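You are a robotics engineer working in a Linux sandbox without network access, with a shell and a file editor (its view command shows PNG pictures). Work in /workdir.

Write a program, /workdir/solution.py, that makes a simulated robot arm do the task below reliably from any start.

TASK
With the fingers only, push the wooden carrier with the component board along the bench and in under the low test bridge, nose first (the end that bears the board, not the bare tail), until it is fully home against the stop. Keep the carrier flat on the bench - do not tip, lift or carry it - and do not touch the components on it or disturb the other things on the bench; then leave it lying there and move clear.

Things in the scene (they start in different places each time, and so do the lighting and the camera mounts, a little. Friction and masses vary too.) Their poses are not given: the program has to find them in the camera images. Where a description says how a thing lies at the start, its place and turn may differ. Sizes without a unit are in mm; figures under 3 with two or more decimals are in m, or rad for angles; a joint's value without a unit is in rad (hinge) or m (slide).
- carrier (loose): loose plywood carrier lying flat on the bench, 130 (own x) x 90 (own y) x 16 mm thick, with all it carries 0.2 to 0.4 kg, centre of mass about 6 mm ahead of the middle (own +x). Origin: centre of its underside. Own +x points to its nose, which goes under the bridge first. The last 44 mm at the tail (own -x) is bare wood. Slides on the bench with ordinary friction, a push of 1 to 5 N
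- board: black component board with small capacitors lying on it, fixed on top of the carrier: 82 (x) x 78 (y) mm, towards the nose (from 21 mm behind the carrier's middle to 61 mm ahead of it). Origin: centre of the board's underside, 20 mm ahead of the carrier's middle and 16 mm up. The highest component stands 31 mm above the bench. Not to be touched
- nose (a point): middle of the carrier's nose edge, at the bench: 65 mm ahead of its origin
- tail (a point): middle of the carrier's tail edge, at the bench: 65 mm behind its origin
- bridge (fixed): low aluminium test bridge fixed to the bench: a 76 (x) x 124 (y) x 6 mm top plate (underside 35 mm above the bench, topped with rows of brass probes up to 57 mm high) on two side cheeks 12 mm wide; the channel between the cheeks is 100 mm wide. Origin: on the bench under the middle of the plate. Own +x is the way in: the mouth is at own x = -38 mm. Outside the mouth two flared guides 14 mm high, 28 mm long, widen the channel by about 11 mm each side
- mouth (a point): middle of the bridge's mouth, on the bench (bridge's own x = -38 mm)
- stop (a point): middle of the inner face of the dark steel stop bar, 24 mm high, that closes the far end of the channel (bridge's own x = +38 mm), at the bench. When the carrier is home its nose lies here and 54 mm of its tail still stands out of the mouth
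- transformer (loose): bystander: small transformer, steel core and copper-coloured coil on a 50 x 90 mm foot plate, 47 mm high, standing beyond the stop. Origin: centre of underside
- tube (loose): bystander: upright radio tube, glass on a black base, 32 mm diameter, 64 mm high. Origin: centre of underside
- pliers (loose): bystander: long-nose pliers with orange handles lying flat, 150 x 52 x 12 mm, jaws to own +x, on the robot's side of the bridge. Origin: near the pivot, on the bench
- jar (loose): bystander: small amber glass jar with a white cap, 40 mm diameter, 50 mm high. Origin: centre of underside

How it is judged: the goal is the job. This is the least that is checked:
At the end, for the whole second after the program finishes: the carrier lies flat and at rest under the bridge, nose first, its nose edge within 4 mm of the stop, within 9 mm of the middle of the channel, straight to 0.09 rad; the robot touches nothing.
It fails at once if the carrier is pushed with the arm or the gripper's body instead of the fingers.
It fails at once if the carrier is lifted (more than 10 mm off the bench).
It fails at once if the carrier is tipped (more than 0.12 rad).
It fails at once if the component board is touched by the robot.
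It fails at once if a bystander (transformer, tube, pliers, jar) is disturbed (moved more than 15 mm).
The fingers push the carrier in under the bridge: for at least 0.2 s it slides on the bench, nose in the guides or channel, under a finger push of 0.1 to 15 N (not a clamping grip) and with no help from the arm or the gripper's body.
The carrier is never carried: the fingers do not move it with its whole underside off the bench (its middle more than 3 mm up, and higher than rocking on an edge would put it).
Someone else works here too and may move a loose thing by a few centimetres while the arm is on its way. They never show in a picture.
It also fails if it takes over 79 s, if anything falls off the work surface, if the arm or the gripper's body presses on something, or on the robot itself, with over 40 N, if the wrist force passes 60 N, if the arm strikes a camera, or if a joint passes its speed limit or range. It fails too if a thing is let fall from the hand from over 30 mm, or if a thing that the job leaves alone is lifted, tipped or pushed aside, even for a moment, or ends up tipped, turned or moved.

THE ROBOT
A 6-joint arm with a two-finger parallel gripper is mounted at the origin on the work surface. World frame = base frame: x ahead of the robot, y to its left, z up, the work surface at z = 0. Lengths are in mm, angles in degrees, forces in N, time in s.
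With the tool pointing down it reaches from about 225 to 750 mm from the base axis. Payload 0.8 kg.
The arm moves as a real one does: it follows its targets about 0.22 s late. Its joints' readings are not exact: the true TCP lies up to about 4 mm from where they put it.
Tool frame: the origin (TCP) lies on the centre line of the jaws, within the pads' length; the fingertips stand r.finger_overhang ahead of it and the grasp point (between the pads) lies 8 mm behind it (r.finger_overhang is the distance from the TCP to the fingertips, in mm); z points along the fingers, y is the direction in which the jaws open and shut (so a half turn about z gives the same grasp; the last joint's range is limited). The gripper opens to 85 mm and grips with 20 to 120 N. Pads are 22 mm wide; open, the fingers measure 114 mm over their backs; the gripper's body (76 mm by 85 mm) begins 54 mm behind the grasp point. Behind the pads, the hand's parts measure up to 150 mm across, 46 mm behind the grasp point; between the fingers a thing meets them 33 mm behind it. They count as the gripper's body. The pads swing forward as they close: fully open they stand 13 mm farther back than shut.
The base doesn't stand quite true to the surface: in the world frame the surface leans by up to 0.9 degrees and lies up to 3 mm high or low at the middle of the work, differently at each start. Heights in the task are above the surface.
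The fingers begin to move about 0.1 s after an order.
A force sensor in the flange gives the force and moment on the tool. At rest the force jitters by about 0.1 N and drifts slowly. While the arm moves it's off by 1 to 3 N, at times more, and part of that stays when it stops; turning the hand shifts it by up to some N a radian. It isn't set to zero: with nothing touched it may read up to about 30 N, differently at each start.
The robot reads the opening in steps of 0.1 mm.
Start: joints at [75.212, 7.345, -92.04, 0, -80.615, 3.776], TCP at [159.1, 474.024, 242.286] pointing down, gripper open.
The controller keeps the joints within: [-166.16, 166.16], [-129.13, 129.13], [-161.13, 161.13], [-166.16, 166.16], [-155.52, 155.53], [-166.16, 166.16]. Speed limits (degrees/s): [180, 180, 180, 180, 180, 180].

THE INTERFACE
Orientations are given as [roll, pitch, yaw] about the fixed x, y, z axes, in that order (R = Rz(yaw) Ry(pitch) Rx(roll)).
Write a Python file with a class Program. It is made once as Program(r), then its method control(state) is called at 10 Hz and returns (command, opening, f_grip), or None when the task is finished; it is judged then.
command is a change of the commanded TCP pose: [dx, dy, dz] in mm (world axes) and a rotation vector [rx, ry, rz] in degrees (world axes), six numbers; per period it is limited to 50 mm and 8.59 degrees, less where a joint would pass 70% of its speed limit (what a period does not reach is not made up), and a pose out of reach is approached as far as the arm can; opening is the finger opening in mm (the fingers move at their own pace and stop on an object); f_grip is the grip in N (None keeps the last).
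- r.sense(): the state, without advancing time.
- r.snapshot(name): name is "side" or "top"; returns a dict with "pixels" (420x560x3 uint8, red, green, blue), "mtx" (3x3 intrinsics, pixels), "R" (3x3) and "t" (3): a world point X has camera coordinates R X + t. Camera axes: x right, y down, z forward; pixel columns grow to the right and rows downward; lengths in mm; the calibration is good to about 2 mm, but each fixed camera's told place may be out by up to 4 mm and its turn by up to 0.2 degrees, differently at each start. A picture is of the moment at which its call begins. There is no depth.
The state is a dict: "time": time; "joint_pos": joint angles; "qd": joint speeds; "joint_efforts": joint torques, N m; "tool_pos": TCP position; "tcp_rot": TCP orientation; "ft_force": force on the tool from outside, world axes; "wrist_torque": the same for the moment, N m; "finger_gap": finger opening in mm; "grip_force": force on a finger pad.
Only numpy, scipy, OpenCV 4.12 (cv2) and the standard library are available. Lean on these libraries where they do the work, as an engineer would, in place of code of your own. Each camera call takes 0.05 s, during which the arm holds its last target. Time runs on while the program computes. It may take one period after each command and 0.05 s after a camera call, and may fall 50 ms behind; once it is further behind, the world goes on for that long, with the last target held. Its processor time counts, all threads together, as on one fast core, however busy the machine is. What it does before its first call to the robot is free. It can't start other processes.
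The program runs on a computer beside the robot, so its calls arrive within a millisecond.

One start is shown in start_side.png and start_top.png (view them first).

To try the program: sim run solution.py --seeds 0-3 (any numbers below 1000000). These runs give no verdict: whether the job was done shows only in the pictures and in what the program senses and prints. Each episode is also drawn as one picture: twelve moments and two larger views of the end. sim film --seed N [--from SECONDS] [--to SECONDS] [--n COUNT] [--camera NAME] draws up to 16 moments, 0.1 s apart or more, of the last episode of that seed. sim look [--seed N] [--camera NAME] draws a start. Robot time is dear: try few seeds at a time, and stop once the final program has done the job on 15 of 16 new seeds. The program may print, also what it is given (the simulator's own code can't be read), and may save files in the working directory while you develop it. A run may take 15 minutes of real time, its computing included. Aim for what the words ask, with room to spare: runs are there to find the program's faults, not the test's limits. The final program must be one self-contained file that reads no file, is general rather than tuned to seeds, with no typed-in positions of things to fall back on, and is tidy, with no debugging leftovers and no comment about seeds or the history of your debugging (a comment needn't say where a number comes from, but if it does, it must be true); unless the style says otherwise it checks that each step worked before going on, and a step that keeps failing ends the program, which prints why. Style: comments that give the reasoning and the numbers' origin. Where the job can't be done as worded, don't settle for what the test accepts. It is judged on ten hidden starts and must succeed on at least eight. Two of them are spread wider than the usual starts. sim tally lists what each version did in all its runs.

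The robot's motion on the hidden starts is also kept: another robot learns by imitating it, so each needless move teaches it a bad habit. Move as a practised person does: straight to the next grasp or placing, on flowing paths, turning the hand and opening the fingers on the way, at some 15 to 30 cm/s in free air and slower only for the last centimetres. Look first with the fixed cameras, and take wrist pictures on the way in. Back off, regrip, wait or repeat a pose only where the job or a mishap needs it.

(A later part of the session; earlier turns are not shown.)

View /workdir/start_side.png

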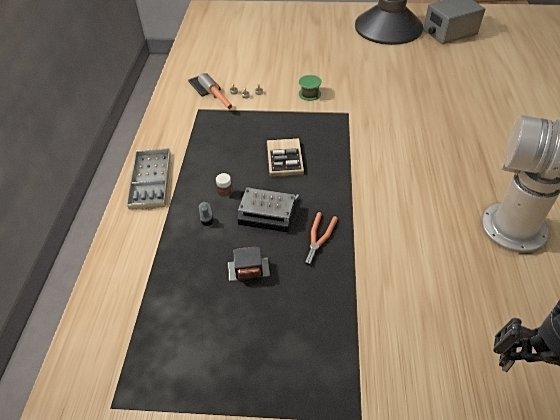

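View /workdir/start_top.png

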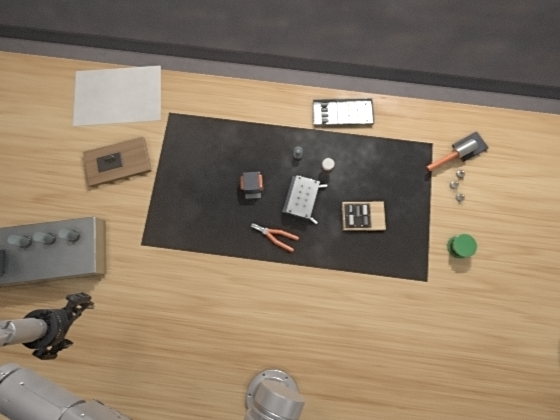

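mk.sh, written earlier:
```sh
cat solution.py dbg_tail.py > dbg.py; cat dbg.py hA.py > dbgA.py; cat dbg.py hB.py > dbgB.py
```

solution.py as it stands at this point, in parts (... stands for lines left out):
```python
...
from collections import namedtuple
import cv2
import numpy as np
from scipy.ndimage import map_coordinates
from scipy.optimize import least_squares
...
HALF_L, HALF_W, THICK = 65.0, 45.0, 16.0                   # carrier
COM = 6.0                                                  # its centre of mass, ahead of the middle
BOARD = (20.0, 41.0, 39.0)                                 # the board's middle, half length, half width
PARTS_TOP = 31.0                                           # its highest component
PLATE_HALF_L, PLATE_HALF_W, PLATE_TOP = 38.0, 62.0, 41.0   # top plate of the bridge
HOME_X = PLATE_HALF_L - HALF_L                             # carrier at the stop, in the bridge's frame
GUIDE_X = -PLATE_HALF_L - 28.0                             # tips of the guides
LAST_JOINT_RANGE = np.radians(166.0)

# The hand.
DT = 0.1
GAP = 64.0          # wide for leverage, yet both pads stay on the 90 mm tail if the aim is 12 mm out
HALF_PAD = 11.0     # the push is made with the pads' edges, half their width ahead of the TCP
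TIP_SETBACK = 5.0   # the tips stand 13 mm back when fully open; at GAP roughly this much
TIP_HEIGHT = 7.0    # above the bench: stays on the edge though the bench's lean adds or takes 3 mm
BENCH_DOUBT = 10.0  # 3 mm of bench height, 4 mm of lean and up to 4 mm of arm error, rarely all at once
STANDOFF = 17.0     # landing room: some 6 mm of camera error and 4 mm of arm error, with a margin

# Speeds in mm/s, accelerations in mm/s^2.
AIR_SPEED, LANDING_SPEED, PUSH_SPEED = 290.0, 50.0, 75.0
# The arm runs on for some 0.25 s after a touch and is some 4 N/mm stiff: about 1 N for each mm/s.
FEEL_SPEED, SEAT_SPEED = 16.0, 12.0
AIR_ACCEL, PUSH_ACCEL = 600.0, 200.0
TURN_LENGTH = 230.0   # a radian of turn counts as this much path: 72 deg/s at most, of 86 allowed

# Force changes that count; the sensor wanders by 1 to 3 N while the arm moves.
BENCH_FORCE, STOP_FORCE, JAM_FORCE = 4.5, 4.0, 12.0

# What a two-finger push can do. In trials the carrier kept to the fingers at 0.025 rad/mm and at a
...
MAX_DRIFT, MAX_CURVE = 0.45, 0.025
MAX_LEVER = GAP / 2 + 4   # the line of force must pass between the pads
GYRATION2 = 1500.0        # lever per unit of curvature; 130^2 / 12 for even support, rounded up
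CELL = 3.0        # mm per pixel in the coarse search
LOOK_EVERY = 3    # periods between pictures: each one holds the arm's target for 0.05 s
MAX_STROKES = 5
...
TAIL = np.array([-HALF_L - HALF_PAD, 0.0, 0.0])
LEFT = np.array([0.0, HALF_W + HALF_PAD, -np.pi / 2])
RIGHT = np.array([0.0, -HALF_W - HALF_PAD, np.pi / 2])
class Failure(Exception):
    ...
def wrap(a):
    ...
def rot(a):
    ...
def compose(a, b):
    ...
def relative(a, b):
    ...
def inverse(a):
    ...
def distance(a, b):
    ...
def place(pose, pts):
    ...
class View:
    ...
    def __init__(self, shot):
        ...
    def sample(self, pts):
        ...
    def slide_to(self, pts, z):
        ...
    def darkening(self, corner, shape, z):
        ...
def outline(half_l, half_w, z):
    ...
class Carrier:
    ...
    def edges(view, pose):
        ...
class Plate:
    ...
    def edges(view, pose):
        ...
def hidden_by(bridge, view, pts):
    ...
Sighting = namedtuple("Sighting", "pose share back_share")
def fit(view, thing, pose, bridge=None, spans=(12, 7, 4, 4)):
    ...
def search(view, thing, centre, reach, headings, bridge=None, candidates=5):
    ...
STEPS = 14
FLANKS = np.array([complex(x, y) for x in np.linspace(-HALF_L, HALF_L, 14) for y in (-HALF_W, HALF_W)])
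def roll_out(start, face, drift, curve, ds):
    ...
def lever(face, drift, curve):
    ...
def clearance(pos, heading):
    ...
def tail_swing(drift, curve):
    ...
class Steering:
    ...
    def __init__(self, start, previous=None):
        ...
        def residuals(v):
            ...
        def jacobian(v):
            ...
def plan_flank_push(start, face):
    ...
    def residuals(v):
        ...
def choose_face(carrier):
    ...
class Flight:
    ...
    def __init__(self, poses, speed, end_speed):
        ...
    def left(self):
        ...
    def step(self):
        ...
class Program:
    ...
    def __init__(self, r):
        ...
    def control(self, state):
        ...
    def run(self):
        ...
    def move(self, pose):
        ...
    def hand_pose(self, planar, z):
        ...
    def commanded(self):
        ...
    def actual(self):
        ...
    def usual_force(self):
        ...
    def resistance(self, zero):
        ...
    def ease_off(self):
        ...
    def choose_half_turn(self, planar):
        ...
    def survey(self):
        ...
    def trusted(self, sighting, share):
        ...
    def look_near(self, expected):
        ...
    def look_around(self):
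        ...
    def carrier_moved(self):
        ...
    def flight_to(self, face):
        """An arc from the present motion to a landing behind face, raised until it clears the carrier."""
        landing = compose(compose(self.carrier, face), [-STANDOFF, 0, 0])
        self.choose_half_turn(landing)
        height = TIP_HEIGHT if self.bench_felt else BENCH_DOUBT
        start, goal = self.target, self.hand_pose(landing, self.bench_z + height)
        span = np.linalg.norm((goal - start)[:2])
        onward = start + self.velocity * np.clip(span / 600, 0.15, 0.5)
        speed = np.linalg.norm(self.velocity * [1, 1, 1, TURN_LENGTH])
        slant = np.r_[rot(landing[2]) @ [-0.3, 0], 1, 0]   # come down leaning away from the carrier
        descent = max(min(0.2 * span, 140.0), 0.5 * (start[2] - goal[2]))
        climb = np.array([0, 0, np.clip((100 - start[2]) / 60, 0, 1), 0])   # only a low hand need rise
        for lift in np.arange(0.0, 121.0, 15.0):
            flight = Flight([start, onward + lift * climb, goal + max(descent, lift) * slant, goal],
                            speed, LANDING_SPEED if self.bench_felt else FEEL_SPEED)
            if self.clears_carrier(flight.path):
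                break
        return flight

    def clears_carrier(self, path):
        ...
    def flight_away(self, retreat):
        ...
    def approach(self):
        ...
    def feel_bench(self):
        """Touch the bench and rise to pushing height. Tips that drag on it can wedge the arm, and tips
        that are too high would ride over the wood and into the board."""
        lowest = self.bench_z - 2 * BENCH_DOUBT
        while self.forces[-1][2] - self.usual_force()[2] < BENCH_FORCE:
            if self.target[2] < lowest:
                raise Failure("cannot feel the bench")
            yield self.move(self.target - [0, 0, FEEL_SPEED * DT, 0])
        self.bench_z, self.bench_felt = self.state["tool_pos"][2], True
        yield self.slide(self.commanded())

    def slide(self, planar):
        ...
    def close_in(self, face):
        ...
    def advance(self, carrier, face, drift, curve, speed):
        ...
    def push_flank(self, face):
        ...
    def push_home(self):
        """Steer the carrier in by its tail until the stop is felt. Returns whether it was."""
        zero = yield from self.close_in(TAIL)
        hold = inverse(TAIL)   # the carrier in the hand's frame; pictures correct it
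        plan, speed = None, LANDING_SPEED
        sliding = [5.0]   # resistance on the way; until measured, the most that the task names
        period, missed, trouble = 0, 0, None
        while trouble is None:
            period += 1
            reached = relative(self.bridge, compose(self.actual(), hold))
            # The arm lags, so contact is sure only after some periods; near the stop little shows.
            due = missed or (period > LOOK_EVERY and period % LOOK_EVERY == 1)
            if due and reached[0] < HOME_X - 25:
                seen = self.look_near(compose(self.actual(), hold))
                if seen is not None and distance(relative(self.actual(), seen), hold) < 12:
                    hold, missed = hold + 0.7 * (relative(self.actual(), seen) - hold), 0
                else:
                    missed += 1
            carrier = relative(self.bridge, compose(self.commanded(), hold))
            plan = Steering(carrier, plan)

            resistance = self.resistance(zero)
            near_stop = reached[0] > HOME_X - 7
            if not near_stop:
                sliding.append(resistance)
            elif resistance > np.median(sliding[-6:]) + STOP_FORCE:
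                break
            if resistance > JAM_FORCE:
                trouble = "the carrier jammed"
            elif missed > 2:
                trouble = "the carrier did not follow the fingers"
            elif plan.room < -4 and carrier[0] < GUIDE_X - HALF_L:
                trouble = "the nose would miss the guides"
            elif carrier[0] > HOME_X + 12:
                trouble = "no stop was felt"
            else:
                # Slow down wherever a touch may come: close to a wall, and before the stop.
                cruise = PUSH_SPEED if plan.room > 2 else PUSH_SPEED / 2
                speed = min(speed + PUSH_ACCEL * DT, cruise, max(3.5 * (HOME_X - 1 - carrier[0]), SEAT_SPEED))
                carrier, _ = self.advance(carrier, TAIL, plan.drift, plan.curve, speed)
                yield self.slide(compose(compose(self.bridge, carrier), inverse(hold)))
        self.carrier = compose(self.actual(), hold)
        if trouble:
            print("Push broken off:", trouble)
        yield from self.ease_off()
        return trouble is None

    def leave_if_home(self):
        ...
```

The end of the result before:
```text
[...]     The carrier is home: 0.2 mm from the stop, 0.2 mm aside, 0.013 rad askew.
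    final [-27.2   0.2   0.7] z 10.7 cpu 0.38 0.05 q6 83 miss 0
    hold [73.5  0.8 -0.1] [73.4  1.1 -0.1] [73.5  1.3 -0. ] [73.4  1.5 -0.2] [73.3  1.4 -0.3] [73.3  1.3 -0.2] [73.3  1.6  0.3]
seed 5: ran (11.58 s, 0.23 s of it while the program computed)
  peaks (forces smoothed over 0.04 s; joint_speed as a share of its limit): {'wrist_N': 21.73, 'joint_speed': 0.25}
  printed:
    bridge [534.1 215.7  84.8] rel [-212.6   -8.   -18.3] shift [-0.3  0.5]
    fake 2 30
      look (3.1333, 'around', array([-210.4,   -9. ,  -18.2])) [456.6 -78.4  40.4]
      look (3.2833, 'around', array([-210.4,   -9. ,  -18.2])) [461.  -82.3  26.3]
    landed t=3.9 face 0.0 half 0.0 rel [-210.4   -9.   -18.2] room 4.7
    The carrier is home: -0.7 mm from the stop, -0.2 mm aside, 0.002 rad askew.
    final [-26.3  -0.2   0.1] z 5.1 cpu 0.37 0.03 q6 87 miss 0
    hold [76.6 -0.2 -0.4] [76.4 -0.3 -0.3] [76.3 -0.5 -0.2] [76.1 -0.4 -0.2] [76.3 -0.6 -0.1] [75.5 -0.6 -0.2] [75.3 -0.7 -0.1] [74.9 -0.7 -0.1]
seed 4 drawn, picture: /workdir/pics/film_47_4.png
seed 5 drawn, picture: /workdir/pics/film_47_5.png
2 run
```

```bash
cd /workdir; cat > pk.py <<'E'
import pickle,sys,numpy as np
np.set_printoptions(precision=1,suppress=True,linewidth=200)
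for f in sys.argv[1:]:
    L=pickle.load(open(f,'rb'))['log'];F=np.array([l[0]['ft_force'] for l in L]);F-=np.median(F,0);k=np.linalg.norm(F,axis=1).argmax();print(f)
    for i in range(k-6,k+3): print('%.2f'%L[i][0]['time'],L[i][0]['tool_pos'],'next cmd z %.1f'%L[i][1][2],F[i])
E
python3 pk.py data/r_489_138.pkl data/r_534_215.pkl data/r_547_119.pkl data/r_555_56.pkl
```

View /workdir/pics/film_45_8.png

```text
data/r_489_138.pkl
14.49 [319.5   5.2  19. ] next cmd z 12.8 [ 0.8 -2.   0.6]
14.59 [320.2   4.9  16.9] next cmd z 11.2 [ 0.7 -1.7  0.5]
14.69 [320.7   4.7  15.1] next cmd z 9.6 [ 0.9 -2.3  0.4]
14.79 [321.1   4.6  13.5] next cmd z 8.0 [ 0.7 -1.9  0.5]
14.89 [321.5   4.5  12. ] next cmd z 6.4 [ 0.5 -1.6  0.7]
14.99 [321.6   4.5  11.4] next cmd z 18.4 [-7.5 -0.3 28.9]
15.09 [321.7   4.5  11.4] next cmd z 18.4 [-10.3  -0.5  35.4]
15.24 [321.5   4.4  13.3] next cmd z 18.4 [ 0.9 -1.7 -0. ]
15.34 [321.7   3.8  15.5] next cmd z 18.4 [ 0.4 -2.3 -0.1]
data/r_534_215.pkl
4.38 [486.9 -79.7  11.8] next cmd z 6.4 [0.6 0.2 0.3]
4.48 [487.2 -79.7  10.4] next cmd z 4.8 [0.5 0.9 0.1]
4.58 [487.5 -79.7   9. ] next cmd z 3.2 [0.8 0.1 0.1]
4.68 [487.8 -79.8   7.5] next cmd z 1.6 [ 0.8  0.4 -0.1]
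4.78 [487.7 -79.8   5.8] next cmd z 0.0 [ 0.6  0.1 -0.1]
4.88 [487.6 -79.8   5.1] next cmd z 12.1 [-3.   1.7 16.8]
4.98 [487.6 -79.8   5. ] next cmd z 12.1 [-4.4  1.6 21. ]
5.13 [487.4 -79.6   6.9] next cmd z 12.1 [ 0.8  0.2 -0.4]
5.23 [486.8 -78.1   9.1] next cmd z 12.1 [ 0.5 -0.  -0.4]
data/r_547_119.pkl
4.30 [502.6 -55.7  13.8] next cmd z 8.0 [-0.5  1.4  0.4]
4.40 [502.8 -55.8  12.2] next cmd z 6.4 [-0.6  1.4  0.4]
4.50 [503.1 -55.9  10.7] next cmd z 4.8 [-0.4  0.9  0.2]
4.60 [503.3 -55.9   9.2] next cmd z 3.2 [-1.   1.2  0.8]
4.70 [503.2 -55.9   7.5] next cmd z 1.6 [-0.7  1.8  0.5]
4.80 [503.2 -56.    7.2] next cmd z 14.2 [-5.3  5.3 19.3]
4.90 [503.2 -56.    7.2] next cmd z 14.2 [-8.6  5.8 25.2]
5.05 [502.9 -56.1   8.8] next cmd z 14.2 [-1.1  1.4  0.1]
5.15 [503.4 -56.1  11.2] next cmd z 14.2 [-0.8  0.8 -0.2]
data/r_555_56.pkl
4.37 [ 480.4 -142.8   15.7] next cmd z 9.6 [ 0.6  0.5 -0.2]
4.47 [ 480.6 -142.8   13.8] next cmd z 8.0 [ 0.4 -0.1  0.3]
4.57 [ 480.8 -143.    12.2] next cmd z 6.4 [0.3 0.  0.2]
4.67 [ 481.1 -143.    10.6] next cmd z 4.8 [ 0.4  0.2 -0.1]
4.77 [ 481.4 -143.2    9.2] next cmd z 3.2 [ 0.   0.6 -0.3]
4.87 [ 481.5 -143.2    8.5] next cmd z 15.5 [-4.   2.1 17. ]
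4.97 [ 481.5 -143.2    8.5] next cmd z 15.5 [-5.9  2.8 21.3]
5.12 [ 481.1 -143.1   10.3] next cmd z 15.5 [ 0.1  0.3 -0.6]
5.22 [ 481.6 -143.1   12.7] next cmd z 15.5 [-0.   0.2 -0.6]
```

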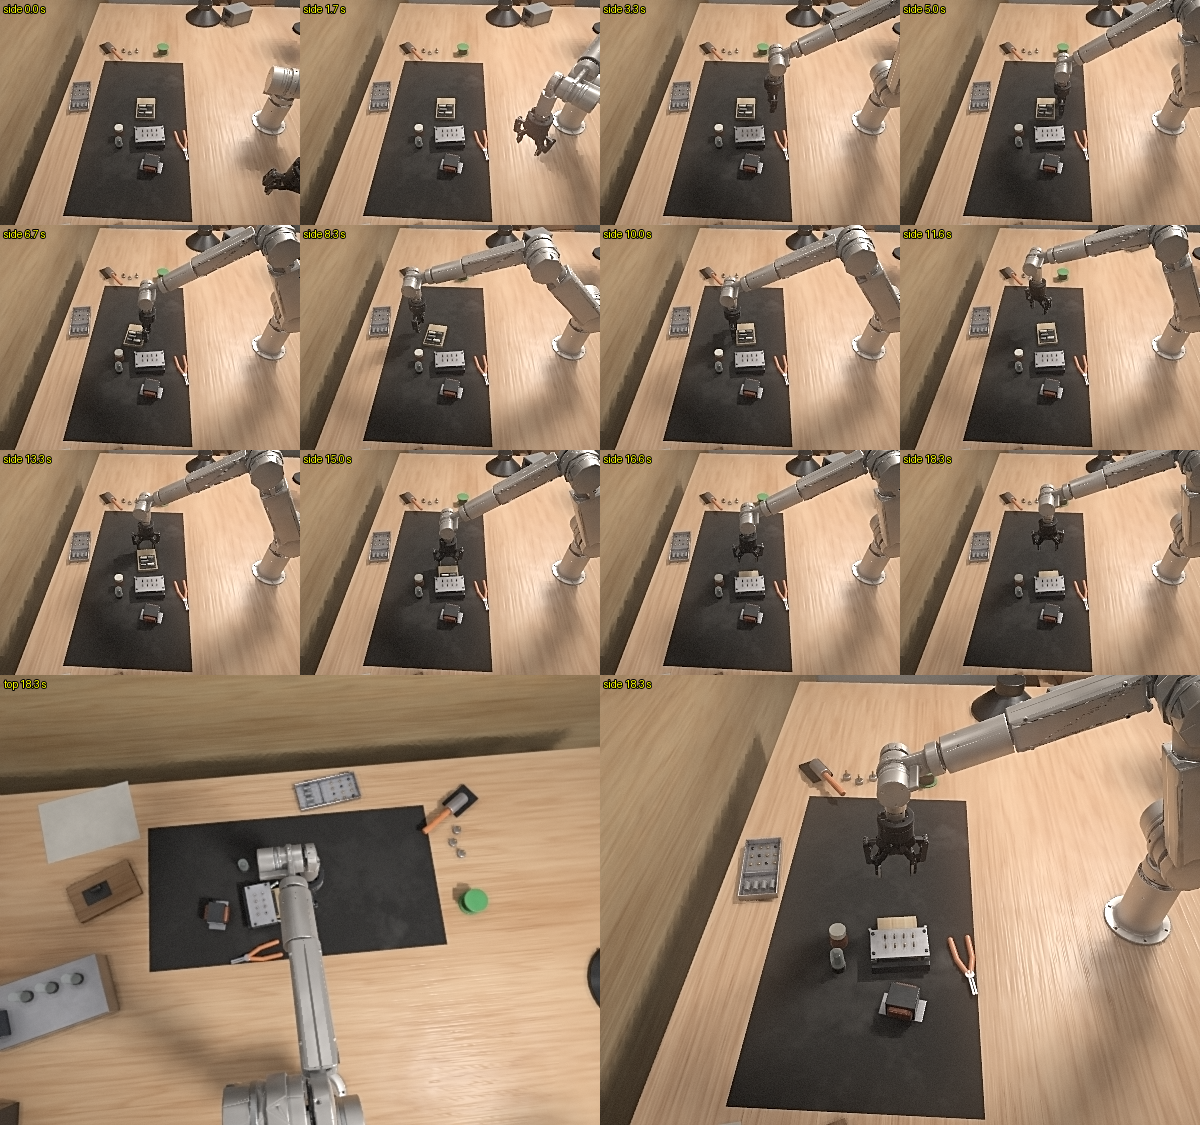

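```bash
cd /workdir; python3 - <<'E'
s=open('solution.py').read()
def rep(a,b):
    global s
    assert s.count(a)==1,a
    s=s.replace(a,b)
rep('''# The arm runs on for some 0.25 s after a touch and is some 4 N/mm stiff: about 1 N for each mm/s.
FEEL_SPEED, SEAT_SPEED = 16.0, 12.0
''','''TOUCH_SPEED = 12.0    # the lagging arm runs on after a touch: about 1 N for each mm/s at 550 mm reach
''')
rep('''        lowest = self.bench_z - 2 * BENCH_DOUBT
''','''        lowest = self.bench_z - 2 * BENCH_DOUBT
        speed = TOUCH_SPEED * np.linalg.norm(self.target[:2]) / 550   # the arm is stiffer near its base
''')
rep("[0, 0, FEEL_SPEED * DT, 0]","[0, 0, speed * DT, 0]")
s=s.replace("FEEL_SPEED","TOUCH_SPEED").replace("SEAT_SPEED","TOUCH_SPEED")
rep("BENCH_DOUBT = 10.0  # 3 mm of bench height, 4 mm of lean and up to 4 mm of arm error, rarely all at once","BENCH_DOUBT = 8.0   # up to 3 mm of bench height, 4 mm of lean and 4 mm of arm error, rarely all at once")
open('solution.py','w').write(s)
E
sh mk.sh; python3 -m pyflakes solution.py; awk 'length>112{print FILENAME":"FNR": "length}' solution.py; cat solution.py
```

```text
solution.py:268: 115
solution.py:337: 114
solution.py:480: 113
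"""Push the carrier nose first under the test bridge, up to the stop.

Two spread fingers on one face of the carrier hold its heading as long as the hand does not turn or
swerve too sharply, so the carrier can be steered like a trolley. The program
  1. finds bridge and carrier with both cameras,
  2. swings the hand down behind the tail, watching in case someone moves the carrier, and feels
     for the bench, whose height is too uncertain to hit a 16 mm edge blind,
  3. steers it into the channel in one push, replanning from the side camera (the wrist blocks the
     top one), and feels for the stop,
  4. backs off and checks that it is home.
Only if the carrier lies too far aside to be steered in does a push on its flank come first.

Lengths are in mm, angles in rad, forces in N. A planar pose is (x, y, heading), a hand pose
(x, y, z, yaw) with the fingers straight down.
"""
from collections import namedtuple

import cv2
import numpy as np
from scipy.ndimage import map_coordinates
from scipy.optimize import least_squares

# The things, from the task description.
HALF_L, HALF_W, THICK = 65.0, 45.0, 16.0                   # carrier
COM = 6.0                                                  # its centre of mass, ahead of the middle
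BOARD = (20.0, 41.0, 39.0)                                 # the board's middle, half length, half width
PARTS_TOP = 31.0                                           # its highest component
PLATE_HALF_L, PLATE_HALF_W, PLATE_TOP = 38.0, 62.0, 41.0   # top plate of the bridge
HOME_X = PLATE_HALF_L - HALF_L                             # carrier at the stop, in the bridge's frame
GUIDE_X = -PLATE_HALF_L - 28.0                             # tips of the guides
LAST_JOINT_RANGE = np.radians(166.0)

# The hand.
DT = 0.1
GAP = 64.0          # wide for leverage, yet both pads stay on the 90 mm tail if the aim is 12 mm out
HALF_PAD = 11.0     # the push is made with the pads' edges, half their width ahead of the TCP
TIP_SETBACK = 5.0   # the tips stand 13 mm back when fully open; at GAP roughly this much
TIP_HEIGHT = 7.0    # above the bench: stays on the edge though the bench's lean adds or takes 3 mm
BENCH_DOUBT = 8.0   # up to 3 mm of bench height, 4 mm of lean and 4 mm of arm error, rarely all at once
STANDOFF = 17.0     # landing room: some 6 mm of camera error and 4 mm of arm error, with a margin

# Speeds in mm/s, accelerations in mm/s^2.
AIR_SPEED, LANDING_SPEED, PUSH_SPEED = 290.0, 50.0, 75.0
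TOUCH_SPEED = 12.0    # the lagging arm runs on after a touch: about 1 N for each mm/s at 550 mm reach
AIR_ACCEL, PUSH_ACCEL = 600.0, 200.0
TURN_LENGTH = 230.0   # a radian of turn counts as this much path: 72 deg/s at most, of 86 allowed

# Force changes that count; the sensor wanders by 1 to 3 N while the arm moves.
BENCH_FORCE, STOP_FORCE, JAM_FORCE = 4.5, 4.0, 12.0

# What a two-finger push can do. In trials the carrier kept to the fingers at 0.025 rad/mm and at a
# sideways drift of 0.4, and began to slip at a drift of 0.5 combined with 0.012 rad/mm.
MAX_DRIFT, MAX_CURVE = 0.45, 0.025
MAX_LEVER = GAP / 2 + 4   # the line of force must pass between the pads
GYRATION2 = 1500.0        # lever per unit of curvature; 130^2 / 12 for even support, rounded up

CELL = 3.0        # mm per pixel in the coarse search
LOOK_EVERY = 3    # periods between pictures: each one holds the arm's target for 0.05 s
MAX_STROKES = 5

# The faces that can be pushed, as the hand's pose in the carrier's frame (x is the way it pushes).
TAIL = np.array([-HALF_L - HALF_PAD, 0.0, 0.0])
LEFT = np.array([0.0, HALF_W + HALF_PAD, -np.pi / 2])
RIGHT = np.array([0.0, -HALF_W - HALF_PAD, np.pi / 2])


class Failure(Exception):
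    """The job cannot go on; the message says why."""


# ---------------------------------------------------------------- planar poses

def wrap(a):
    return (a + np.pi) % (2 * np.pi) - np.pi


def rot(a):
    return np.array([[np.cos(a), -np.sin(a)], [np.sin(a), np.cos(a)]])


def compose(a, b):
    """Pose b, given in frame a, in a's parent frame."""
    return np.r_[a[:2] + rot(a[2]) @ np.asarray(b[:2]), a[2] + b[2]]


def relative(a, b):
    """Pose b seen from frame a."""
    return np.r_[rot(-a[2]) @ (b[:2] - a[:2]), wrap(b[2] - a[2])]


def inverse(a):
    return relative(a, np.zeros(3))


def distance(a, b):
    """How far apart two carrier poses are; a turn counts as the way the ends move."""
    return np.linalg.norm(relative(a, b) * [1, 1, HALF_L])


def place(pose, pts):
    """Points (rows x, y, z) of a thing that lies at pose, in the world."""
    return np.c_[pts[:, :2] @ rot(pose[2]).T + pose[:2], pts[:, 2]]


# ---------------------------------------------------------------- seeing

class View:
    """One picture with its calibration."""

    def __init__(self, shot):
        self.grey = cv2.cvtColor(shot["pixels"].astype(np.float32), cv2.COLOR_RGB2GRAY)
        self.projection = shot["mtx"] @ np.c_[shot["R"], shot["t"]]
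        self.eye = -shot["R"].T @ shot["t"]

    def sample(self, pts):
        """Brightness at world points."""
        h = pts @ self.projection[:, :3].T + self.projection[:, 3]
        return map_coordinates(self.grey, [h[..., 1] / h[..., 2], h[..., 0] / h[..., 2]],
                               order=1, mode="nearest")

    def slide_to(self, pts, z):
        """Where the lines of sight through world points cross the height z, as x and y."""
        return (pts + (self.eye - pts) * ((z - pts[:, 2]) / (self.eye[2] - pts[:, 2]))[:, None])[:, :2]

    def darkening(self, corner, shape, z):
        """A map of the plane at height z, CELL mm to a pixel, of the direction (x and y) in which it
        gets darker: near unit length at any clear edge, however it is lit, and short in mere noise."""
        to_world = np.array([[CELL, 0, corner[0]], [0, CELL, corner[1]], [0, 0, z], [0, 0, 1]])
        plane = cv2.warpPerspective(self.grey, self.projection @ to_world, tuple(shape),
                                    flags=cv2.INTER_LINEAR | cv2.WARP_INVERSE_MAP,
                                    borderMode=cv2.BORDER_REPLICATE)
        gx, gy = cv2.Sobel(plane, -1, 1, 0, scale=1 / 8), cv2.Sobel(plane, -1, 0, 1, scale=1 / 8)
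        size = np.hypot(gx, gy) + 8
        return -gx / size, -gy / size


def outline(half_l, half_w, z):
    """Points every 4 mm round a rectangle, short of its corners: rows x, y, z, outward normal."""
    xs, ys = (np.linspace(5 - h, h - 5, int(h / 2)) for h in (half_l, half_w))
    return np.array([(s * half_l, y, z, s, 0) for s in (-1, 1) for y in ys]
                    + [(x, s * half_w, z, 0, s) for s in (-1, 1) for x in xs])


class Carrier:
    """The carrier's bright-to-dark edges: wood against the mat, and wood against the black board,
    which still show where the carrier lies partly off the mat."""
    height = THICK
    contrast_floor = 150.0   # edges are picked largely by ratio, since the hand's shadow dims the wood

    @staticmethod
    def edges(view, pose):
        # A side that faces the camera ends at its foot; pictures fit best with that 2 mm up.
        eye = rot(-pose[2]) @ (view.eye[:2] - pose[:2])
        wood = outline(HALF_L, HALF_W, THICK)
        wood[np.sum((eye - wood[:, :2]) * wood[:, 3:], axis=1) > 0, 2] = 2.0
        board = outline(*BOARD[1:], THICK + 1) * [1, 1, 1, -1, -1] + [BOARD[0], 0, 0, 0, 0]
        return np.r_[wood, board]


class Plate:
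    """The bridge's bright-to-dark edges: those of its pale top plate."""
    height = PLATE_TOP
    contrast_floor = 1e4   # edges are picked by plain difference; by ratio a dim cheek's foot would win

    @staticmethod
    def edges(view, pose):
        return outline(PLATE_HALF_L, PLATE_HALF_W, PLATE_TOP)


def hidden_by(bridge, view, pts):
    """Which points have their line of sight through the plate or a guide, or within 6 mm of them."""
    hidden = np.zeros(len(pts), bool)
    for z, back in ((THICK, GUIDE_X), (PLATE_TOP, -PLATE_HALF_L)):
        x, y = ((view.slide_to(pts, z) - bridge[:2]) @ rot(bridge[2])).T
        hidden |= (x > back - 6) & (abs(y) < 76) & ((x > -PLATE_HALF_L - 6) | (abs(y) > 48))
    return hidden


# A fitted pose, the share of the thing's outline that agrees with it, and the same for its back edge.
Sighting = namedtuple("Sighting", "pose share back_share")


def fit(view, thing, pose, bridge=None, spans=(12, 7, 4, 4)):
    """Refine a pose on the bright-to-dark steps across the thing's edges, looking less far to either
    side in each round. What the bridge hides, if given, is left out."""
    pose = np.array(pose, float)
    for span in spans:
        e = thing.edges(view, pose)
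        total, rear = len(e), e[:, 0].min()
        back = np.sum(e[:, 0] == rear)
        if bridge is not None:
            e = e[~hidden_by(bridge, view, place(pose, e))]
        pts, normal = place(pose, e), e[:, 3:] @ rot(pose[2]).T
        d = np.arange(-span - 2, span + 2.1, 0.5)
        profile = view.sample(pts[:, None] + d[:, None] * np.c_[normal, np.zeros(len(e))][:, None])
        inner, outer = profile[:, :-8], profile[:, 8:]   # 4 mm apart, some two pixels
        k = ((inner - outer) / (inner + outer + thing.contrast_floor)).argmax(axis=1)
        drop = (inner - outer) * (abs(np.arange(inner.shape[1]) - k[:, None]) < 7)
        peak = drop.max(axis=1)
        seen = (peak > 15) & (k > 0) & (k < inner.shape[1] - 1)   # pixel noise is about 2 levels
        crest = np.maximum(drop - 0.6 * peak[:, None], 0)[seen]
        offset = crest @ d[4:-4] / crest.sum(axis=1)
        arm, normal = (pts[:, :2] - pose[:2])[seen], normal[seen]
        jac = np.c_[normal, (arm[:, 0] * normal[:, 1] - arm[:, 1] * normal[:, 0]) / HALF_L]
        # A robust loss drops shadow edges; a weak prior holds what the visible edges leave open.
        jac, offset = np.r_[jac, 0.3 * np.eye(3)], np.r_[offset, np.zeros(3)]
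        found = least_squares(lambda s: jac @ s - offset, np.linalg.lstsq(jac, offset, rcond=None)[0],
                              lambda s: jac.copy(), loss="cauchy", f_scale=1.2, xtol=1e-2, max_nfev=10)
        pose += found.x / [1, 1, HALF_L]
    agreeing = e[seen][abs(found.fun[:-3]) < 2.0]
    return Sighting(pose, len(agreeing) / total, np.sum(agreeing[:, 0] == rear) / back)


def search(view, thing, centre, reach, headings, bridge=None, candidates=5):
    """Find a thing within reach (x, y) of centre. Every place and heading is scored by how well the
    picture darkens across the thing's edges; the fit then vets the best few."""
    n = int(110 / CELL)   # a border that holds either thing at any heading, seen aslant
    cols, rows = (2 * np.asarray(reach) / CELL).astype(int) + 1
    corner = np.asarray(centre) - reach
    gx, gy = view.darkening(corner - n * CELL, (int(cols + 2 * n), int(rows + 2 * n)), thing.height)
    scores = np.zeros((len(headings), rows, cols), np.float32)
    for score, heading in zip(scores, headings):
        pose = np.r_[centre, heading]
        e = thing.edges(view, pose)[::2]
        cells = np.round((view.slide_to(place(pose, e), thing.height) - centre) / CELL).astype(int) + n
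        for normal in ((1, 0), (-1, 0), (0, 1), (0, -1)):
            nx, ny = rot(heading) @ normal
            # Spread by a cell, to allow for the coarse steps in place and heading.
            match = cv2.dilate(np.maximum(cv2.addWeighted(gx, nx, gy, ny, 0), 0), None)
            for col, row in cells[(e[:, 3:] == normal).all(axis=1)]:
                score += match[row:row + rows, col:col + cols]
    best = scores.max(axis=0)
    found = []
    for _ in range(candidates):
        col, row = cv2.minMaxLoc(best)[3]
        cv2.circle(best, (col, row), 6, 0.0, -1)
        guess = np.r_[corner + CELL * np.array([col, row]), headings[scores[:, row, col].argmax()]]
        found.append(fit(view, thing, guess, bridge, spans=(7, 4, 4)))
    return max(found, key=lambda sighting: sighting.share)


# ---------------------------------------------------------------- planning (in the bridge's frame)

STEPS = 14
FLANKS = np.array([complex(x, y) for x in np.linspace(-HALF_L, HALF_L, 14) for y in (-HALF_W, HALF_W)])


def roll_out(start, face, drift, curve, ds):
    """The carrier's positions (complex) and headings when, in steps of ds, its centre of mass moves
    away from the pushed face, drifts to the left by drift * ds and turns by curve * ds."""
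    heading = start[2] + np.cumsum(curve, axis=-1) * ds
    moves = (1 + 1j * drift) * np.exp(1j * (heading - curve * ds / 2 + face[2])) * ds
    com = complex(*start[:2]) + COM * np.exp(1j * start[2]) + np.cumsum(moves, axis=-1)
    return com - COM * np.exp(1j * heading), heading


def lever(face, drift, curve):
    """How far from the middle of the fingers such a move needs its line of force, as a share of the
    most they can give (quasi-static pushing, with an elliptical limit surface)."""
    com = relative(face, np.array([COM, 0, 0]))
    return (GYRATION2 * curve + (com[0] - HALF_PAD) * drift - com[1]) / MAX_LEVER


def clearance(pos, heading):
    """Room between the carrier's flanks and the funnel: 50 mm half width at the mouth, 61 mm at the
    guides' tips, and before those a wide flare that keeps the nose off the tips and the bystanders."""
    p = pos[..., None] + np.exp(1j * heading)[..., None] * FLANKS
    return np.interp(p.real, [GUIDE_X - 204, GUIDE_X - 4, GUIDE_X, -PLATE_HALF_L], [461, 61, 61, 50]) - abs(p.imag)


def tail_swing(drift, curve):
    """Sideways travel of the hand at the tail for each mm that the carrier advances."""
    return drift + (TAIL[0] - COM) * curve


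class Steering:
    """The gentlest push on the tail that brings the carrier from start into the channel, straight and
    clear of the walls. Given the previous plan, it carries on smoothly from that."""

    def __init__(self, start, previous=None):
        # Plan until the nose is 30 mm into the channel, and never less than 45 mm ahead.
        ds = max(-PLATE_HALF_L - HALF_L + 30 - start[0], 45.0) / STEPS
        last_swing = tail_swing(previous.drift, previous.curve) if previous else 0.0

        def residuals(v):
            drift, curve = v[:, :STEPS] * MAX_DRIFT, v[:, STEPS:] * MAX_CURVE
            pos, heading = roll_out(start, TAIL, drift, curve, ds)
            effort = np.c_[v, lever(TAIL, drift, curve)]
            swing = np.c_[np.full(len(v), last_swing), tail_swing(drift, curve)]
            return np.c_[effort, 25 * np.maximum(abs(effort) - 0.9, 0),   # stay well within the hold
                         0.7 * swing, 1.2 * np.diff(swing),               # no needless or sudden swerves
                         0.5 * np.maximum(5 - clearance(pos, heading), 0).reshape(len(v), -1),
                         0.5 * pos[:, -1].imag, 40 * heading[:, -1]]      # end centred and straight

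        def jacobian(v):
            r = residuals(v + 1e-4 * np.eye(len(v) + 1, len(v), -1))
            return (r[1:] - r[0]).T / 1e-4

        guess = previous.controls if previous else np.zeros(2 * STEPS)
< truncated lines 303-418 >
...nded(self):
        return self.target[[0, 1, 3]] - [0, 0, self.half_turn]

    def actual(self):
        return np.r_[self.state["tool_pos"][:2], np.radians(self.state["tcp_rot"][2]) - self.half_turn]

    def usual_force(self):
        """The reading over the last half second, against which a sudden change shows."""
        return np.median(self.forces[-6:], axis=0)

    def resistance(self, zero):
        """Force against the pushing direction."""
        return -(rot(-self.actual()[2]) @ (self.forces[-1] - zero)[:2])[0]

    def ease_off(self):
        """Take the target back to just behind where the lagging arm is, so the force stops growing."""
        yield self.move(self.hand_pose(compose(self.actual(), [-2, 0, 0]), self.target[2]))
        self.velocity = np.r_[rot(self.commanded()[2]) @ [-LANDING_SPEED, 0], 0, 0]

    def choose_half_turn(self, planar):
        """The smaller turn of the hand, unless the last joint would lack 0.6 rad to steer with.
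        With the tool down, that joint moves by the arm's swing less the hand's turn."""
        here = self.state["tool_pos"]
        swing = wrap(np.arctan2(planar[1], planar[0]) - np.arctan2(here[1], here[0]))
        costs = []
        for half_turn in (0.0, np.pi):
            turn = wrap(planar[2] + half_turn - np.radians(self.state["tcp_rot"][2]))
            joint = np.radians(self.state["joint_pos"][5]) + swing - turn
            costs.append((abs(joint) > LAST_JOINT_RANGE - 0.6, abs(turn), half_turn))
        self.half_turn = min(costs)[2]

    # ---- the eyes

    def survey(self):
        """Find both things anywhere in the arm's reach, and tie the two cameras together."""
        top, side = View(self.r.snapshot("top")), View(self.r.snapshot("side"))
        area = (490.0, 0.0), (265.0, 500.0)
        bridge, bridge_share, _ = search(top, Plate, *area, np.radians(np.arange(0, 180, 6)))
        carrier, carrier_share, _ = search(top, Carrier, *area, np.radians(np.arange(0, 360, 6)))
        if relative(bridge, carrier)[0] > 0:   # the plate looks alike both ways; the mouth faces the carrier
            bridge[2] += np.pi
        from_side, side_share, _ = search(side, Plate, bridge[:2], (15, 15), [bridge[2]], candidates=1)
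        if min(bridge_share, side_share) < 0.6:
            raise Failure("cannot find the bridge in both pictures")
        if carrier_share < 0.6:
            raise Failure("cannot find the carrier")
        # Each camera is some mm out, but about equally for things near each other, so the carrier is
        # always measured against the bridge. The top one weighs more: the bench's height misleads it less.
        difference = np.r_[from_side[:2] - bridge[:2], wrap(from_side[2] - bridge[2])]
        self.bridge = bridge + difference * [1 / 3, 1 / 3, 1 / 2]
        self.side_shift = np.r_[(self.bridge - from_side)[:2], 0]
        self.carrier = carrier + np.r_[(self.bridge - bridge)[:2], 0]

    def trusted(self, sighting, share):
        """The carrier's pose from a side-view sighting, or None. Short of a clear view, the tail's
        edge must show: the flanks alone would fit just as well farther along."""
        if sighting.share > share and (sighting.share > 0.7 or sighting.back_share > 0.25):
            return sighting.pose + self.side_shift
        return None

    def look_near(self, expected):
        """The carrier's pose if its outline shows near the expected one, else None. At the stop the
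        bridge hides all but the tail, a sixth of the edges."""
        sighting = fit(View(self.r.snapshot("side")), Carrier, expected - self.side_shift,
                       self.bridge - self.side_shift)
        return self.trusted(sighting, np.interp(relative(self.bridge, expected)[0], [-130, HOME_X], [0.45, 0.1]))

    def look_around(self):
        """The carrier's pose even if someone has moved it by some centimetres, or None."""
        if relative(self.bridge, self.carrier)[0] > GUIDE_X - HALF_L + 10:   # too hidden to search for
            return self.look_near(self.carrier)
        sighting = search(View(self.r.snapshot("side")), Carrier, (self.carrier - self.side_shift)[:2],
                          (80, 80), self.carrier[2] + np.radians(np.arange(-36, 37, 6)),
                          self.bridge - self.side_shift, candidates=2)
        return self.trusted(sighting, 0.45)

    def carrier_moved(self):
        """A last look before pushing."""
        seen = self.look_around()
        if seen is None or distance(seen, self.carrier) < 12:
            return False
        self.carrier = seen
        return True

    # ---- through the air

    def flight_to(self, face):
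        """An arc from the present motion to a landing behind face, raised until it clears the carrier."""
        landing = compose(compose(self.carrier, face), [-STANDOFF, 0, 0])
        self.choose_half_turn(landing)
        height = TIP_HEIGHT if self.bench_felt else BENCH_DOUBT
        start, goal = self.target, self.hand_pose(landing, self.bench_z + height)
        span = np.linalg.norm((goal - start)[:2])
        onward = start + self.velocity * np.clip(span / 600, 0.15, 0.5)
        speed = np.linalg.norm(self.velocity * [1, 1, 1, TURN_LENGTH])
        slant = np.r_[rot(landing[2]) @ [-0.3, 0], 1, 0]   # come down leaning away from the carrier
        descent = max(min(0.2 * span, 140.0), 0.5 * (start[2] - goal[2]))
        climb = np.array([0, 0, np.clip((100 - start[2]) / 60, 0, 1), 0])   # only a low hand need rise
        for lift in np.arange(0.0, 121.0, 15.0):
            flight = Flight([start, onward + lift * climb, goal + max(descent, lift) * slant, goal],
                            speed, LANDING_SPEED if self.bench_felt else TOUCH_SPEED)
            if self.clears_carrier(flight.path):
                break
        return flight

    def clears_carrier(self, path):
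        """Whether the fingers, wherever they are less than 15 mm above the wood or the components,
        keep 8 mm aside from them, or at least come no closer than they start."""
        corners = np.array([complex(x, y) for x in (-HALF_PAD, HALF_PAD) for y in (-46, -GAP / 2, GAP / 2, 46)])
        p = (path[:, 0] + 1j * path[:, 1])[:, None] + np.exp(1j * path[:, 3])[:, None] * corners
        p = (p - complex(*self.carrier[:2])) * np.exp(-1j * self.carrier[2])
        tips = path[:, 2] - self.bench_z
        for middle, half_l, half_w, top in ((0, HALF_L, HALF_W, THICK), (*BOARD, PARTS_TOP)):
            room = np.maximum(abs(p.real - middle) - half_l, abs(p.imag) - half_w).min(axis=1)
            low = tips < top + 15
            if np.any(room[low] < (min(8.0, room[0] - 0.5) if low[0] else 8.0)):
                return False
        return True

    def flight_away(self, retreat):
        """Back first, so that the pads do not drag the carrier's edge up, and then up and clear."""
        back = np.r_[rot(self.commanded()[2]) @ [-retreat, 0], 0, 0]
        start = self.target
        return Flight([start, start + 0.6 * back, start + back + [0, 0, 30, 0], start + back + [0, 0, 100, 0]],
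                      20.0, 30.0)

    def approach(self):
        """Land the fingers behind the face to be pushed, which is returned. The carrier is watched all
        the way; a jump counts once a second picture confirms it, since the arm may cross the view."""
        face = choose_face(relative(self.bridge, self.carrier))
        flight, planned_for = self.flight_to(face), self.carrier
        unseen, doubt, waited = LOOK_EVERY - 1, None, 0
        while flight.left > 0 or doubt is not None:
            # Do not come down on a carrier that has not lately been seen where it is thought to be.
            # Beside a flank the hand itself may hide it, so there an older sighting has to do.
            landing = flight.left < 50 and self.velocity[2] <= 0
            unsure = doubt is not None or unseen > (2 if face is TAIL else 10) * LOOK_EVERY
            if landing and unsure:
                waited, flight.speed = waited + 1, 0.0
                if waited > 20:
                    raise Failure("lost sight of the carrier")
                yield self.move(self.target)
            else:
                yield self.move(flight.step())
            if np.linalg.norm(self.forces[-1] - self.usual_force()) > 2 * JAM_FORCE:
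                raise Failure("the hand ran into something")
            unseen += 1
            if unseen % LOOK_EVERY and not (doubt is not None or landing and unsure):
                continue
            seen = self.look_around()
            if seen is None:
                continue
            if distance(seen, self.carrier) > 8 and (doubt is None or distance(seen, doubt) > 4):
                doubt = seen
                continue
            self.carrier, unseen, doubt = seen, 0, None
            if distance(seen, planned_for) > 5:
                if distance(seen, planned_for) > 8:
                    face = choose_face(relative(self.bridge, seen))
                flight, planned_for = self.flight_to(face), seen
        return face

    # ---- pushing

    def feel_bench(self):
        """Touch the bench and rise to pushing height. Tips that drag on it can wedge the arm, and tips
        that are too high would ride over the wood and into the board."""
        lowest = self.bench_z - 2 * BENCH_DOUBT
        speed = TOUCH_SPEED * np.linalg.norm(self.target[:2]) / 550   # the arm is stiffer near its base
        while self.forces[-1][2] - self.usual_force()[2] < BENCH_FORCE:
            if self.target[2] < lowest:
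                raise Failure("cannot feel the bench")
            yield self.move(self.target - [0, 0, speed * DT, 0])
        self.bench_z, self.bench_felt = self.state["tool_pos"][2], True
        yield self.slide(self.commanded())

    def slide(self, planar):
        return self.move(self.hand_pose(planar, self.bench_z + TIP_HEIGHT))

    def close_in(self, face):
        """Move from the landing up to the face, and 2 mm on to be fairly sure of touching. Returns the
        force reading from before the touch."""
        start, contact = self.commanded(), compose(compose(self.carrier, face), [2, 0, 0])
        way = relative(start, contact)
        n = max(round(np.linalg.norm(way[:2]) / (LANDING_SPEED * DT)), 1)
        for i in range(1, n + 1):
            yield self.slide(compose(start, way * i / n))
        return np.median(self.forces[-3:], axis=0)   # the lagging arm is still in the air

    def advance(self, carrier, face, drift, curve, speed):
        """The carrier's pose one period on, with the hand moving at speed, and the step's length."""
        com = relative(face, np.array([COM, 0, 0]))
        ds = speed * DT / np.hypot(1 + com[1] * curve, drift - com[0] * curve)
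        pos, heading = roll_out(carrier, face, np.array([drift]), np.array([curve]), ds)
        return np.array([pos[0].real, pos[0].imag, heading[0]]), ds

    def push_flank(self, face):
        """Slide and turn the carrier towards the channel's axis. The next approach checks the result."""
        length, drift, curve = plan_flank_push(relative(self.bridge, self.carrier), face)
        zero = yield from self.close_in(face)
        while length > 0 and self.resistance(zero) < JAM_FORCE:
            speed = np.clip(4 * length, 30.0, LANDING_SPEED)
            carrier, ds = self.advance(compose(self.commanded(), inverse(face)), face, drift, curve, speed)
            length -= ds
            yield self.slide(compose(carrier, face))
        yield from self.ease_off()
        self.carrier = compose(self.actual(), inverse(face))

    def push_home(self):
        """Steer the carrier in by its tail until the stop is felt. Returns whether it was."""
        zero = yield from self.close_in(TAIL)
        hold = inverse(TAIL)   # the carrier in the hand's frame; pictures correct it
        plan, speed = None, LANDING_SPEED
        sliding = [5.0]   # resistance on the way; until measured, the most that the task names
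        period, missed, trouble = 0, 0, None
        while trouble is None:
            period += 1
            reached = relative(self.bridge, compose(self.actual(), hold))
            # The arm lags, so contact is sure only after some periods; near the stop little shows.
            due = missed or (period > LOOK_EVERY and period % LOOK_EVERY == 1)
            if due and reached[0] < HOME_X - 25:
                seen = self.look_near(compose(self.actual(), hold))
                if seen is not None and distance(relative(self.actual(), seen), hold) < 12:
                    hold, missed = hold + 0.7 * (relative(self.actual(), seen) - hold), 0
                else:
                    missed += 1
            carrier = relative(self.bridge, compose(self.commanded(), hold))
            plan = Steering(carrier, plan)

            resistance = self.resistance(zero)
            near_stop = reached[0] > HOME_X - 7
            if not near_stop:
                sliding.append(resistance)
            elif resistance > np.median(sliding[-6:]) + STOP_FORCE:
                break
            if resistance > JAM_FORCE:
                trouble = "the carrier jammed"
            elif missed > 2:
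                trouble = "the carrier did not follow the fingers"
            elif plan.room < -4 and carrier[0] < GUIDE_X - HALF_L:
                trouble = "the nose would miss the guides"
            elif carrier[0] > HOME_X + 12:
                trouble = "no stop was felt"
            else:
                # Slow down wherever a touch may come: close to a wall, and before the stop.
                cruise = PUSH_SPEED if plan.room > 2 else PUSH_SPEED / 2
                speed = min(speed + PUSH_ACCEL * DT, cruise, max(3.5 * (HOME_X - 1 - carrier[0]), TOUCH_SPEED))
                carrier, _ = self.advance(carrier, TAIL, plan.drift, plan.curve, speed)
                yield self.slide(compose(compose(self.bridge, carrier), inverse(hold)))
        self.carrier = compose(self.actual(), hold)
        if trouble:
            print("Push broken off:", trouble)
        yield from self.ease_off()
        return trouble is None

    def leave_if_home(self):
        """Start to move clear and check the carrier on the way. Returns whether it is home."""
        flight = self.flight_away(35.0)
        for _ in range(3):
            yield self.move(flight.step())
        seen = self.look_near(self.carrier)
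        if seen is None:
            raise Failure("the stop was felt, but the carrier's tail cannot be seen")
        self.carrier = seen
        x, y, heading = relative(self.bridge, seen)
        home = abs(x - HOME_X) < 3.5 and abs(y) < 7 and abs(heading) < 0.07   # inside the task's 4, 9, 0.09
        print(f"The carrier is {'home' if home else 'not home'}: {HOME_X - x:.1f} mm from the stop, "
              f"{y:.1f} mm aside, {heading:.3f} rad askew.")
        while home and flight.left > 0:
            yield self.move(flight.step())
        return home
```

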